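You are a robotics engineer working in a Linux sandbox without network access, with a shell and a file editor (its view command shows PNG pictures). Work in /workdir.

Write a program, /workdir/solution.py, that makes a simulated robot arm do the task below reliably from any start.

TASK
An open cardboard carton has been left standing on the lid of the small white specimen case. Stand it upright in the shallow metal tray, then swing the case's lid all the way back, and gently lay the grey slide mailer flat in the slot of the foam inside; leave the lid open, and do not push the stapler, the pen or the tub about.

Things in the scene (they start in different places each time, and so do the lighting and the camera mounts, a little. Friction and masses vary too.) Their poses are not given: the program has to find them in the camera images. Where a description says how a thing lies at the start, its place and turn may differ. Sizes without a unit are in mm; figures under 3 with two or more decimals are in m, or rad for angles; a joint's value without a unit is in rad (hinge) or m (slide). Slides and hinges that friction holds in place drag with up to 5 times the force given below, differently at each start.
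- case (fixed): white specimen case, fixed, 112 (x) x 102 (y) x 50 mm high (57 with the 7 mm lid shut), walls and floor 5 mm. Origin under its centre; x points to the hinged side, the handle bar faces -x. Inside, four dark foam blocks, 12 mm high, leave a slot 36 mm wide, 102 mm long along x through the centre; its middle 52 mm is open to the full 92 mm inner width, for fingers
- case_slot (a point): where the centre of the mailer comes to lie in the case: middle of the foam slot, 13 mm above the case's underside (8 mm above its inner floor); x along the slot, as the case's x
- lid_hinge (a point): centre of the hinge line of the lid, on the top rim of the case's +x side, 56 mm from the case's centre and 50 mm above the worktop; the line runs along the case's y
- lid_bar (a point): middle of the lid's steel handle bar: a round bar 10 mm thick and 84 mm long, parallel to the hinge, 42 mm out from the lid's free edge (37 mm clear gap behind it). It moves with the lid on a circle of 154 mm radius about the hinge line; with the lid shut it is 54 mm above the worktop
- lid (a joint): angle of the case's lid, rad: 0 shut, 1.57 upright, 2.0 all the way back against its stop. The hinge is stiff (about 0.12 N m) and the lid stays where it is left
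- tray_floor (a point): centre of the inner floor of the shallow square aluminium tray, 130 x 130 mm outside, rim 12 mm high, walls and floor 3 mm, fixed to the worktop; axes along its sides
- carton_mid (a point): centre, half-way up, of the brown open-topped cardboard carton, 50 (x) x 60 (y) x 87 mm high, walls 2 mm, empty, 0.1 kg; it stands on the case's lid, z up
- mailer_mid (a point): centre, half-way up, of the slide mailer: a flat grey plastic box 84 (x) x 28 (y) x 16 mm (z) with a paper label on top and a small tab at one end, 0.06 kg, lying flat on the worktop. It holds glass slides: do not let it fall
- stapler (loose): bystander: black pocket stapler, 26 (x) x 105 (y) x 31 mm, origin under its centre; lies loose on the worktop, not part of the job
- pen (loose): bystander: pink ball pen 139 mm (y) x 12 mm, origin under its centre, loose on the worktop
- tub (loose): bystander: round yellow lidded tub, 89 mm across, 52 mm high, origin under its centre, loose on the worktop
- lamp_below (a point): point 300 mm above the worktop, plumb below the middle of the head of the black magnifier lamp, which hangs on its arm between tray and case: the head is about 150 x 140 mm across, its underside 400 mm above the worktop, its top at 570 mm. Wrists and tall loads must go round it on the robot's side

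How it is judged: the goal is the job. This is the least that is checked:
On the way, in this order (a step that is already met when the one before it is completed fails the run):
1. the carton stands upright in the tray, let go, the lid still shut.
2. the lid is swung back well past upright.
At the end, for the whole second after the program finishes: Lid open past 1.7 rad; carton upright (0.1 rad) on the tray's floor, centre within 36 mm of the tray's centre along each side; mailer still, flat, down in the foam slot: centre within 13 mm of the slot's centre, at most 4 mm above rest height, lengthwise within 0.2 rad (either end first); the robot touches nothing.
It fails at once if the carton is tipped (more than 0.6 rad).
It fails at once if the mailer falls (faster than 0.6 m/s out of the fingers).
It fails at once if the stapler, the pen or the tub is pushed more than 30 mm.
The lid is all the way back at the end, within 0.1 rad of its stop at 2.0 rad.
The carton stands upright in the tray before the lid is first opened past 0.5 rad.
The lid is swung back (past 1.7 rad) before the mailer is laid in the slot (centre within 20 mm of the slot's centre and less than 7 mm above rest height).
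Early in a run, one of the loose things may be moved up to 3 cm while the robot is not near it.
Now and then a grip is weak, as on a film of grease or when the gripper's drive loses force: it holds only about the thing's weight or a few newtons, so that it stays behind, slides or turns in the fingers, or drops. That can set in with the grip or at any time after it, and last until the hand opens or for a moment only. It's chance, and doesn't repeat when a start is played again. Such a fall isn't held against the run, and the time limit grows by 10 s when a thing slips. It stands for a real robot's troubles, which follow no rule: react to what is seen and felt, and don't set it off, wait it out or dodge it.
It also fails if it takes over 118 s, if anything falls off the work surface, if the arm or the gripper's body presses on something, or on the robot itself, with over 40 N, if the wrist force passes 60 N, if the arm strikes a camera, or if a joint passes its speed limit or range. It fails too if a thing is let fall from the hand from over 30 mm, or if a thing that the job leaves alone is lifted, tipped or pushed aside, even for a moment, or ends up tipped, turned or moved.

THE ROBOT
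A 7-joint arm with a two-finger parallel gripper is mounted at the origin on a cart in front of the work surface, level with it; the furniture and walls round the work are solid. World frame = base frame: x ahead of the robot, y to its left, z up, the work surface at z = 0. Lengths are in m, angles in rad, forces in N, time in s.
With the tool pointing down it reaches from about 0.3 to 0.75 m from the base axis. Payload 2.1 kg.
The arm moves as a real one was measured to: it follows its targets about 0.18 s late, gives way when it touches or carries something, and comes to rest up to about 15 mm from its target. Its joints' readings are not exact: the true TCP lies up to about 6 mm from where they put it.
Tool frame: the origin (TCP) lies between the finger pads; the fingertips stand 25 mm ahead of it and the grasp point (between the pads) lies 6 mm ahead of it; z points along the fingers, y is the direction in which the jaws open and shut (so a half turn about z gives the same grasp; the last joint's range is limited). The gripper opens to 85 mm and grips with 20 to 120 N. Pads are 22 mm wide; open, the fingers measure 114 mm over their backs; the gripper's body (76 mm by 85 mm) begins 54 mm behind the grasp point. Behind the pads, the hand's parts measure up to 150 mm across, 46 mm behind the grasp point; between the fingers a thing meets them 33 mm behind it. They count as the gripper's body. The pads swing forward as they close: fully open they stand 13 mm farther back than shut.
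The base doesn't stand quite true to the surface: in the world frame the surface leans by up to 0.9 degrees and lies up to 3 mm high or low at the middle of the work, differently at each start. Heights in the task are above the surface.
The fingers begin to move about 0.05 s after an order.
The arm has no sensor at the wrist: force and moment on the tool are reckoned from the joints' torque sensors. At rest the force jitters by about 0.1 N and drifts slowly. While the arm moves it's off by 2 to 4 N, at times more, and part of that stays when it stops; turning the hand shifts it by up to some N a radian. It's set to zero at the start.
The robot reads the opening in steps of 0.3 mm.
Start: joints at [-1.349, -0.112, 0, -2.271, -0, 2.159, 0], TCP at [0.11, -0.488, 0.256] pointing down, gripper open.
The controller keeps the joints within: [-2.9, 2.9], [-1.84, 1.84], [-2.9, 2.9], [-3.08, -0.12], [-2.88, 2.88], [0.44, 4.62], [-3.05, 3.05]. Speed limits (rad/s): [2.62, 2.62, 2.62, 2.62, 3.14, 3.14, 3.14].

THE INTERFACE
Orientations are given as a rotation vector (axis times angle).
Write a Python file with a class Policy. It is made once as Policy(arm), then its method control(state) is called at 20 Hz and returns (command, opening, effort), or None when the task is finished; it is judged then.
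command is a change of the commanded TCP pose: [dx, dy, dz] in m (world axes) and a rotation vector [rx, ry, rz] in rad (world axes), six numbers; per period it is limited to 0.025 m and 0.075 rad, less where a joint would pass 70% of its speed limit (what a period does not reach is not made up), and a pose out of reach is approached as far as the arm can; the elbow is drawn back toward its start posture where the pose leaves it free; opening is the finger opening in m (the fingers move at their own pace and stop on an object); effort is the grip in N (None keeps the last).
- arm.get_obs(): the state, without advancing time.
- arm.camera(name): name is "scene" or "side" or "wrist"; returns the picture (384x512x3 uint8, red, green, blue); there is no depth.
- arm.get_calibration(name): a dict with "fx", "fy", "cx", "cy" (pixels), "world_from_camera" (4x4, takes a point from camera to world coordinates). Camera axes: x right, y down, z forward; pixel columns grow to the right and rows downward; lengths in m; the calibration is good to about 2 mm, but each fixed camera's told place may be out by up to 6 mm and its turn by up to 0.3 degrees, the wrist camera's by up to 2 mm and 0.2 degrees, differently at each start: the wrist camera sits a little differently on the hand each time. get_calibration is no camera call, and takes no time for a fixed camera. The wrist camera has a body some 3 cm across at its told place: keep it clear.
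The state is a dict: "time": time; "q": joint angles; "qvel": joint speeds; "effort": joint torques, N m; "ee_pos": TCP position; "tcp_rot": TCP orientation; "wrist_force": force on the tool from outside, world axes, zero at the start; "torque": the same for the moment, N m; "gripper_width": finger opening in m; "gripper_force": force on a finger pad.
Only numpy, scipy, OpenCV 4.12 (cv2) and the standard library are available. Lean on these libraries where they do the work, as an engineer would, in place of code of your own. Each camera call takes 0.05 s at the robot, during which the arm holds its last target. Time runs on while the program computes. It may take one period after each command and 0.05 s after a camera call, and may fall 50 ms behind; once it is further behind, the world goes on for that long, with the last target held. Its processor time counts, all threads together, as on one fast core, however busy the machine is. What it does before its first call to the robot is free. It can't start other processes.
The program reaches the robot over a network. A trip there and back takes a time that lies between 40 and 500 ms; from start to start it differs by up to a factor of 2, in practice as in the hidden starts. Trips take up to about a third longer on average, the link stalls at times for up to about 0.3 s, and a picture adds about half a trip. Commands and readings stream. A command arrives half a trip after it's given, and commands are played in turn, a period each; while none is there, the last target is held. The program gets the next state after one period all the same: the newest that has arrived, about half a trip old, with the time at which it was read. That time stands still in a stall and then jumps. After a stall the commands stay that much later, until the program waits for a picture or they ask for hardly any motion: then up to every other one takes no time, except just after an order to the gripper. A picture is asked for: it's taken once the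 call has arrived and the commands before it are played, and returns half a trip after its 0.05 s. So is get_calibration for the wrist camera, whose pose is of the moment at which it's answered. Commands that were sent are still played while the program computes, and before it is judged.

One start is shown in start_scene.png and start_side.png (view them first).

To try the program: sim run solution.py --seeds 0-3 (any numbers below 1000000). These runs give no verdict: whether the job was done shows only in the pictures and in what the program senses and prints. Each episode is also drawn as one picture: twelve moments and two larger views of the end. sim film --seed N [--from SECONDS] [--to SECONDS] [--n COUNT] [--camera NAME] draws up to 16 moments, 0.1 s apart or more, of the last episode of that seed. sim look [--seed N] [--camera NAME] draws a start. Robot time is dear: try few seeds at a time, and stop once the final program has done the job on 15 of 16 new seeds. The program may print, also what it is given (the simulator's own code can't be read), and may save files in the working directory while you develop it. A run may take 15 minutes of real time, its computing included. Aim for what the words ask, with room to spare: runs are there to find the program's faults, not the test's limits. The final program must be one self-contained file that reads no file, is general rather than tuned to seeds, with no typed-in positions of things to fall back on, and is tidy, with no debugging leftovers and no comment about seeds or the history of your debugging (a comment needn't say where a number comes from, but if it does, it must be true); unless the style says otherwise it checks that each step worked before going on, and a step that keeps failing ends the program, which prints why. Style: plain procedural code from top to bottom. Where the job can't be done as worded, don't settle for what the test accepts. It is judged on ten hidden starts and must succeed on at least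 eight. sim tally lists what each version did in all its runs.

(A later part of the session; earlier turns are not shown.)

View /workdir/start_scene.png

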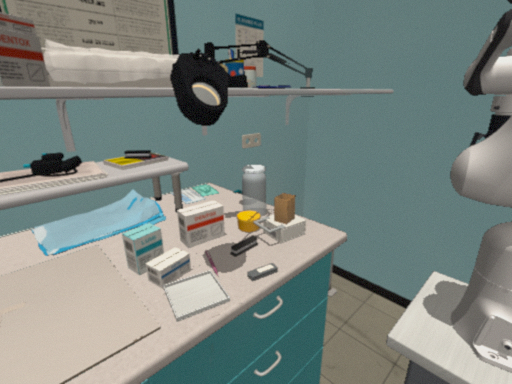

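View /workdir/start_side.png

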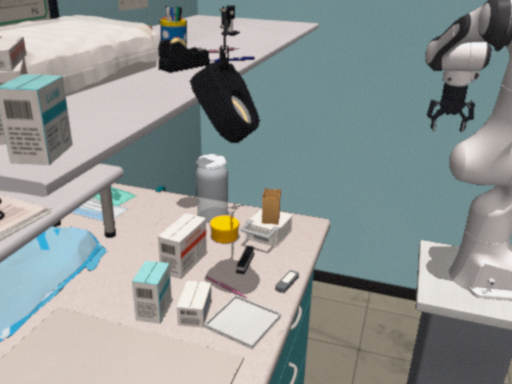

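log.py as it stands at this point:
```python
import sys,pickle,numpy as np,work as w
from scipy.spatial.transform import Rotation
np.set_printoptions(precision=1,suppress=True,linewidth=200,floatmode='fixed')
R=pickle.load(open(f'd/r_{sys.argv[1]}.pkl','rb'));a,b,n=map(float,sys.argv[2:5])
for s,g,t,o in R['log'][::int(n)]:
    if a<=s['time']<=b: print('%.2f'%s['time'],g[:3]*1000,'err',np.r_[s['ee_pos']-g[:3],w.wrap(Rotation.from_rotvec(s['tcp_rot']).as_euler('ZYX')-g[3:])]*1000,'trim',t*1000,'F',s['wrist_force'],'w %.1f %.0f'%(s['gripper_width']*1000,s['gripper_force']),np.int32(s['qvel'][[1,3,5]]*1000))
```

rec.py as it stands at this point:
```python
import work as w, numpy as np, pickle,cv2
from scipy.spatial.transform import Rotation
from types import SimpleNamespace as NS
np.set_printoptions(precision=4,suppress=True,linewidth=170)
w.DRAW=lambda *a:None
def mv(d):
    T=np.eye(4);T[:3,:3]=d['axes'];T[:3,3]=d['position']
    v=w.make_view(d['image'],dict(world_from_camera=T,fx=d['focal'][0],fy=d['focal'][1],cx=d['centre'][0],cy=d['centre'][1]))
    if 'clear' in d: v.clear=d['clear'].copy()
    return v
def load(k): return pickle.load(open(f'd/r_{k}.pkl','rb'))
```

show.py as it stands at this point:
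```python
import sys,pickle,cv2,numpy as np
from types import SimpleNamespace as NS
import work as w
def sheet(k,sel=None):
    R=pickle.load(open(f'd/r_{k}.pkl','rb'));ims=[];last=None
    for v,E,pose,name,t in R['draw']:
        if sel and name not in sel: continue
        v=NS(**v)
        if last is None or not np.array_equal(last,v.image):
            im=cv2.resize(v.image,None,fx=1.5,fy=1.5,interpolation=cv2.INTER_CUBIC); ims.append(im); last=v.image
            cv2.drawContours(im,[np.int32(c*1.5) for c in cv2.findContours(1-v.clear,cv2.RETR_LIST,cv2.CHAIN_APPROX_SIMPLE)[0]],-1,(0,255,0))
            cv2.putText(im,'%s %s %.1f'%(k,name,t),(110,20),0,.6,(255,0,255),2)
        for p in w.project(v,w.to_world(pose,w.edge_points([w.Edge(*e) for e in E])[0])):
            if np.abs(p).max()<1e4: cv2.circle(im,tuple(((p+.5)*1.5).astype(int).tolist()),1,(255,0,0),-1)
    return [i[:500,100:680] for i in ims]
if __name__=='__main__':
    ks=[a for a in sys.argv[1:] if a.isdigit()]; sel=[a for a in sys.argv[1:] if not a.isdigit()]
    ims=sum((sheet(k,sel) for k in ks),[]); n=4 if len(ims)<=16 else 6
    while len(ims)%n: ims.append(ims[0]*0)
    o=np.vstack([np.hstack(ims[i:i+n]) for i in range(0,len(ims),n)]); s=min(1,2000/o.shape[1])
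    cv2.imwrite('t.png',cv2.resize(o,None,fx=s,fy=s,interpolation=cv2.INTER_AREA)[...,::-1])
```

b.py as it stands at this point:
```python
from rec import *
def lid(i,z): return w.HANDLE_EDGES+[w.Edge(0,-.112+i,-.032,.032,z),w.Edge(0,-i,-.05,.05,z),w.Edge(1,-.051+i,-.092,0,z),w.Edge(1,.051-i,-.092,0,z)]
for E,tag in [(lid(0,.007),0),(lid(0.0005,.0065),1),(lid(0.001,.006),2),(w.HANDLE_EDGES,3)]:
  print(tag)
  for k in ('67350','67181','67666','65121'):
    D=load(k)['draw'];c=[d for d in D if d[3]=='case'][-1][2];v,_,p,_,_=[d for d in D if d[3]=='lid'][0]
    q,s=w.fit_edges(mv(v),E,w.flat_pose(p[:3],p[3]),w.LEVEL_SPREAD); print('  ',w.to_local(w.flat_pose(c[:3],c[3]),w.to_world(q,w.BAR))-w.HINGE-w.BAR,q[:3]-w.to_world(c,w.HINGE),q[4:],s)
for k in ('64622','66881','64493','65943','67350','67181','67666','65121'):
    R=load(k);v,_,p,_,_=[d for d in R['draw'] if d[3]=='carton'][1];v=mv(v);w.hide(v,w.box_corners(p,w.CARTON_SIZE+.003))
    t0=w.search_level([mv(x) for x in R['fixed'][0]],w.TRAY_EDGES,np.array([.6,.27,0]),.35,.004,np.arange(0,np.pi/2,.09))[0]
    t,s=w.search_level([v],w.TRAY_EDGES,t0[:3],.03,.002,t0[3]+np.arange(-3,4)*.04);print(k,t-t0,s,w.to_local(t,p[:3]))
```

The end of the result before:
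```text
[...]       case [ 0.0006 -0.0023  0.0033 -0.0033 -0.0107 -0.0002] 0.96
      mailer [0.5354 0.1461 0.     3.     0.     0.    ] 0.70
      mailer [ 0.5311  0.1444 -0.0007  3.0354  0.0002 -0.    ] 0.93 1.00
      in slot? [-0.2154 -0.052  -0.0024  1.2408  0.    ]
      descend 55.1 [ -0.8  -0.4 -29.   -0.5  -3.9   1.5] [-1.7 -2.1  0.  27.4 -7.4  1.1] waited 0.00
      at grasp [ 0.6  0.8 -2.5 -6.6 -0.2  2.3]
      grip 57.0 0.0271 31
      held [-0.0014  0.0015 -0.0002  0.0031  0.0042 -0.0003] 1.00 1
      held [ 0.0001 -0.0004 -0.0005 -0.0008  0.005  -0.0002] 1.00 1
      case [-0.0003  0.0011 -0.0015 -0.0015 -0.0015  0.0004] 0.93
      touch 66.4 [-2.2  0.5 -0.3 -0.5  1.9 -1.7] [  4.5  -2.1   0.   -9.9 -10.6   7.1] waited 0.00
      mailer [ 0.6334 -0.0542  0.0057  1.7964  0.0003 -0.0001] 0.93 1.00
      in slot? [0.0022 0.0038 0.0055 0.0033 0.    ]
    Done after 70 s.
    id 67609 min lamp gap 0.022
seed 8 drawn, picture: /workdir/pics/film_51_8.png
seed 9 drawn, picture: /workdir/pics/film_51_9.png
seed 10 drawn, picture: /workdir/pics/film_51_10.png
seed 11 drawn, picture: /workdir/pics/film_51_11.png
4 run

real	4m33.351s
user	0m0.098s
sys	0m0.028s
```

```bash
cd /workdir; python3 log.py 67010 76.5 81 3; python3 - <<'E'
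from rec import *
import show
R=load('67010')
a=np.hstack([cv2.resize(R['fixed'][-1][0]['image'][130:330,130:380],None,fx=3.84,fy=3.84,interpolation=cv2.INTER_CUBIC),cv2.resize(R['fixed'][-1][1]['image'][160:360,150:400],None,fx=3.84,fy=3.84,interpolation=cv2.INTER_CUBIC)])
b=np.hstack([R['draw'][i][0]['image'] for i in (0,-5,-4,-1)])[:,:a.shape[1]]
cv2.imwrite('t.png',np.vstack([a,b])[...,::-1])
E
```

View /workdir/t.png

View /workdir/pics/film_51_8.png

```text
76.55 [627.5  33.8 115.0] err [-15.8  -2.2   2.7 -16.1 -20.9  16.8] trim [0.0 0.0 0.0 0.0 0.0 0.0] F [0.7 2.9 0.2] w 61.9 0 [ 329  400 -102]
76.68 [627.5  33.8 115.0] err [ -7.7  -2.8  -1.2 -16.2 -22.5  13.6] trim [0.0 0.0 0.0 0.0 0.0 0.0] F [-0.3  2.2 -0.3] w 61.9 0 [115 151 -53]
76.83 [627.5  33.8 115.0] err [ -5.2  -2.3  -1.3 -15.6 -22.9  12.4] trim [0.0 0.0 0.0 0.0 0.0 0.0] F [-0.7  1.9 -0.0] w 61.9 0 [  3  33 -30]
77.47 [627.7  34.6 112.2] err [ -4.6  -2.2   2.8 -12.9 -20.2  11.9] trim [0.0 0.0 0.0 0.0 0.0 0.0] F [-1.4  1.9 -0.5] w 61.9 0 [0 0 0]
77.68 [628.5  37.3 101.2] err [ -5.3  -4.8  13.8  -3.6 -20.1  11.9] trim [0.0 0.0 0.0 0.0 0.0 0.0] F [-1.3  1.8 -0.5] w 61.9 0 [-1  0  0]
77.78 [629.2  40.0  88.8] err [ -6.1  -7.5  26.2   5.5 -20.0  11.9] trim [0.0 0.0 0.0 0.0 0.0 0.0] F [-1.4  1.7 -0.7] w 58.6 0 [ 0  1 -1]
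77.98 [629.4  40.7  83.8] err [ -7.1  -7.4  29.0   9.3 -20.0   8.4] trim [0.0 0.0 0.0 0.0 0.0 0.0] F [-0.4  1.4  1.3] w 43.0 0 [54  0  0]
78.40 [629.4  40.7  83.8] err [ -9.5  -3.1   1.9  15.2 -19.9  -7.3] trim [0.0 0.0 0.0 0.0 0.0 0.0] F [-1.3  1.8 -1.0] w 43.0 0 [82 24 49]
78.56 [629.4  40.7  80.3] err [ -8.6  -3.0   3.4  15.3 -20.0  -7.2] trim [ 8.0  0.5  0.0 -2.9  0.0  0.0] F [-1.7  1.6 -0.7] w 43.0 0 [-2 13  1]
78.70 [629.4  40.7  75.1] err [ -7.4  -2.9   9.6  15.3 -19.6  -4.8] trim [ 8.0  0.5  0.0 -6.3  0.0  0.0] F [-1.8  1.4 -0.6] w 43.0 0 [ 0 13 -1]
78.85 [629.4  40.7  69.8] err [ -6.7  -2.8  15.3  15.3 -19.4  -3.4] trim [ 8.0  0.5  0.0 -8.7  0.0  0.0] F [-2.4  0.6 -1.1] w 43.0 0 [19 43 -1]
79.01 [629.4  40.7  64.6] err [ -2.1  -2.4  20.0  15.6 -18.9   0.9] trim [  8.3   0.9   0.0 -10.6   1.5  -0.1] F [-1.0  1.2  0.3] w 43.0 0 [88 86  0]
79.14 [629.4  40.7  59.3] err [ -1.0  -2.5  21.2  15.4 -19.4  -2.6] trim [  8.6   1.7   0.0 -12.7   5.4   0.2] F [-0.5  1.4  0.8] w 43.0 0 [81 43  3]
79.32 [629.4  40.7  54.1] err [ -0.9  -2.6  20.4  15.1 -19.8  -6.1] trim [  8.7   2.2   0.0 -15.1   8.6   1.3] F [-0.7  1.7  0.9] w 43.0 0 [67 11 50]
79.44 [629.4  40.7  48.8] err [ -0.8  -2.5  21.4  14.1 -19.3  -6.6] trim [  8.8   2.6   0.0 -17.3  11.0   2.5] F [-1.3  1.4 -0.3] w 43.0 0 [68  8 60]
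79.61 [629.4  40.7  43.6] err [  0.6  -2.1  26.3  11.6 -16.2  -3.5] trim [  8.5   2.8   0.0 -18.8  12.8   2.8] F [-2.6  1.2  4.8] w 43.0 3 [ 8  0 19]
79.77 [630.8  39.0  69.6] err [0.0 0.0 0.0 0.0 0.0 0.0] trim [0.0 0.0 0.0 0.0 0.0 0.0] F [-4.8  0.6  8.3] w 43.0 4 [ 6  0 34]
79.89 [630.8  39.0  69.6] err [ 0.9  0.4 -0.2 -1.9  2.6  3.5] trim [0.0 0.0 0.0 0.0 0.0 0.0] F [-5.0  0.5 10.2] w 43.0 5 [ 6  0 40]
```

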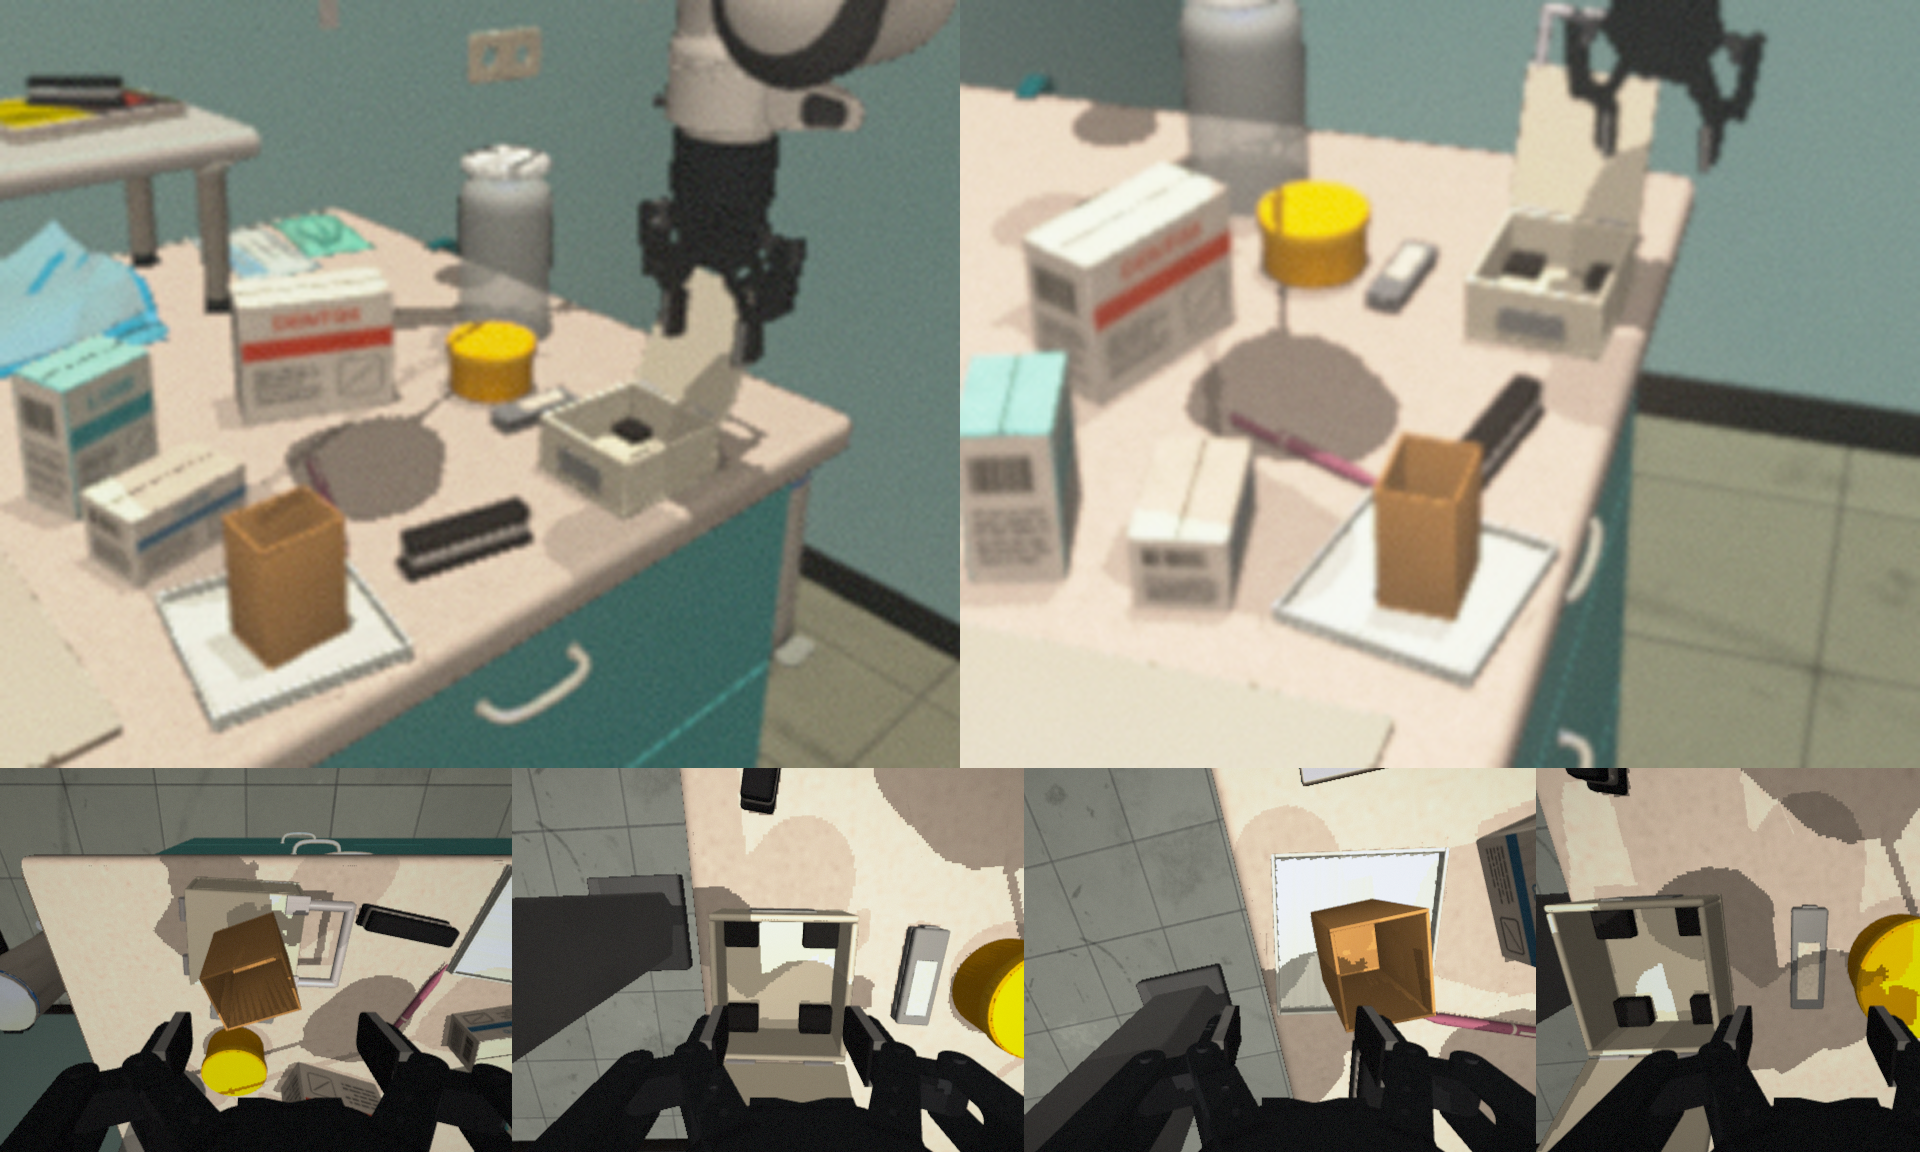

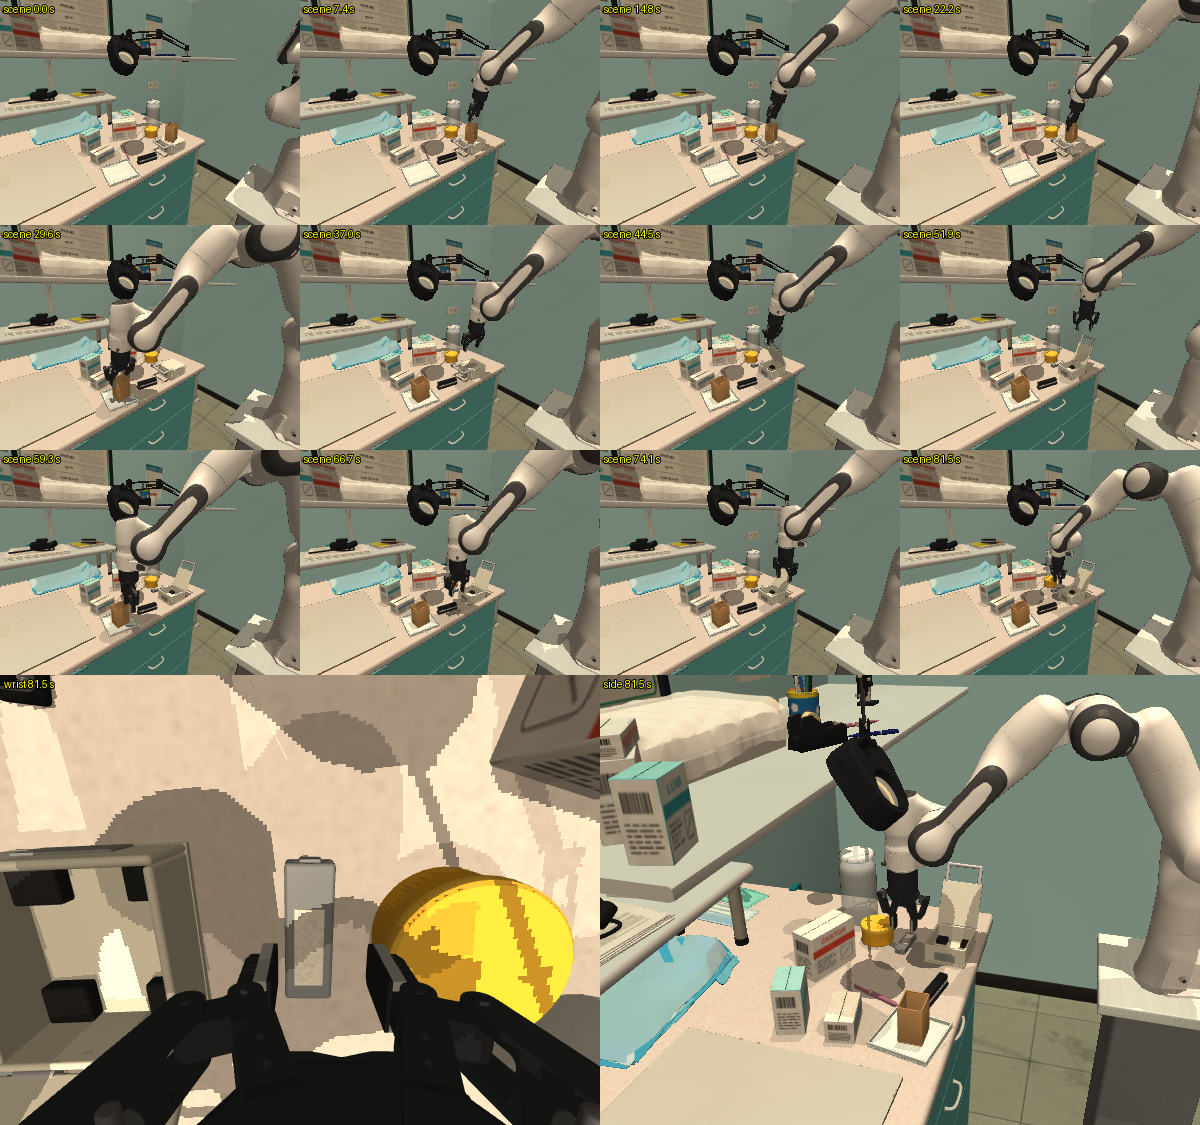

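```bash
cd /workdir; cat > b.py <<'E'
from rec import *
import glob
def ortho(v,z,x0=.42,x1=.82,y0=-.15,y1=.35,res=.0016):
    X,Y=np.meshgrid(np.arange(x1,x0,-res),np.arange(y1,y0,-res),indexing='ij')
    uv=w.project(v,np.stack([X,Y,0*X+z],-1)).astype('f4'); return cv2.remap(v.image,uv[...,0],uv[...,1],cv2.INTER_CUBIC)
ims=[]
for f in sorted(glob.glob('d/r_*')):
    R=pickle.load(open(f,'rb'))
    a,b=[ortho(mv(R['fixed'][i][1]),.016) for i in (0,-1)]
    cv2.putText(a,f[4:9],(2,15),0,.5,(255,0,0)); ims+= [a,b]
cv2.imwrite('t.png',np.vstack([np.hstack(ims[k:k+6]) for k in range(0,24,6)])[...,::-1])
def tub(V):
    P=[]
    for v in V:
        h=cv2.cvtColor(v.image,cv2.COLOR_RGB2HSV);m=cv2.inRange(h,(19,130,80),(32,255,255));m[:170]=0
        n,l,s,c=cv2.connectedComponentsWithStats(cv2.morphologyEx(m,cv2.MORPH_OPEN,np.ones((3,3))));r=w.ray_through(v,c[1+np.argmax(s[1:,4])]);P.append(v.position+r*(.033-v.position[2])/r[2])
    return np.mean(P,0)
for f in sorted(glob.glob('d/p[01]*')):
    o=pickle.load(open(f,'rb'));V=[w.make_view(*o[c]) for c in('scene','side')]
    m,s=w.search_level(V,w.MAILER_EDGES,np.array([.57,.19,0]),.14,.003,np.arange(0,2*np.pi,.15));print(f,m[:4],w.to_local(m,tub(V))[:2])
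E
python3 b.py
```

View /workdir/t.png

```text
d/p0_64169.pkl [0.6254 0.165  0.     1.5   ] [-0.0942 -0.0873]
d/p0_64335.pkl [0.4769 0.1863 0.     1.35  ] [-0.0926 -0.2746]
d/p0_64790.pkl [0.6155 0.1498 0.     1.2   ] [-0.0724 -0.1248]
d/p0_64864.pkl [0.4729 0.2003 0.     1.65  ] [-0.1582 -0.2298]
d/p0_65078.pkl [0.5776 0.1627 0.     2.4   ] [-0.1508 -0.0038]
d/p0_65146.pkl [0.4858 0.2396 0.     1.35  ] [-0.1184 -0.2332]
d/p0_65800.pkl [0.6391 0.126  0.     4.5   ] [0.0155 0.0845]
d/p0_66155.pkl [0.4958 0.1912 0.     1.8   ] [-0.1805 -0.1734]
d/p0_66161.pkl [0.5309 0.1413 0.     4.65  ] [0.115  0.1666]
d/p0_66386.pkl [0.6149 0.1447 0.     1.5   ] [-0.1019 -0.0956]
d/p0_66471.pkl [ 0.4869  0.2381 -0.      0.15  ] [ 0.1565 -0.2216]
d/p0_66617.pkl [0.6398 0.1756 0.     2.55  ] [-0.1388  0.2509]
d/p0_66733.pkl [0.5222 0.1389 0.     4.5   ] [0.0244 0.1604]
d/p0_66812.pkl [0.4781 0.2098 0.     1.65  ] [-0.1765 -0.224 ]
d/p0_66852.pkl [0.522  0.0919 0.     0.75  ] [ 0.1403 -0.1821]
d/p0_66860.pkl [0.498 0.097 0.    0.   ] [ 0.2028 -0.1003]
d/p0_66913.pkl [0.4934 0.2641 0.     4.95  ] [0.2578 0.1386]
d/p0_66990.pkl [0.6187 0.1457 0.     1.65  ] [-0.107  -0.0761]
d/p0_67010.pkl [0.5014 0.1296 0.     6.15  ] [ 0.2257 -0.0973]
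d/p0_67609.pkl [0.5301 0.123  0.     3.    ] [-0.1304 -0.0263]
d/p0_67660.pkl [0.5254 0.1576 0.     4.95  ] [0.1656 0.1308]
d/p0_67939.pkl [0.495  0.1841 0.     3.3   ] [-0.1805  0.1503]
d/p0_68308.pkl [0.5593 0.1195 0.     4.95  ] [0.0725 0.1322]
d/p0_68465.pkl [0.6047 0.1734 0.     1.8   ] [-0.1267 -0.0816]
d/p1_64493.pkl [0.5142 0.2166 0.     4.95  ] [0.2069 0.1575]
d/p1_64622.pkl [0.509  0.1758 0.     4.65  ] [0.0828 0.1954]
d/p1_65121.pkl [0.5432 0.1184 0.     4.8   ] [0.1285 0.1199]
d/p1_65943.pkl [0.52   0.1766 0.     4.8   ] [0.1205 0.193 ]
d/p1_66881.pkl [0.527  0.0873 0.     1.65  ] [-0.0595 -0.1638]
d/p1_67181.pkl [0.4969 0.2192 0.     1.5   ] [-0.1455 -0.2131]
d/p1_67350.pkl [0.6141 0.1099 0.     4.5   ] [0.0463 0.1172]
d/p1_67666.pkl [0.5822 0.1167 0.     2.55  ] [-0.1609 -0.0307]
```

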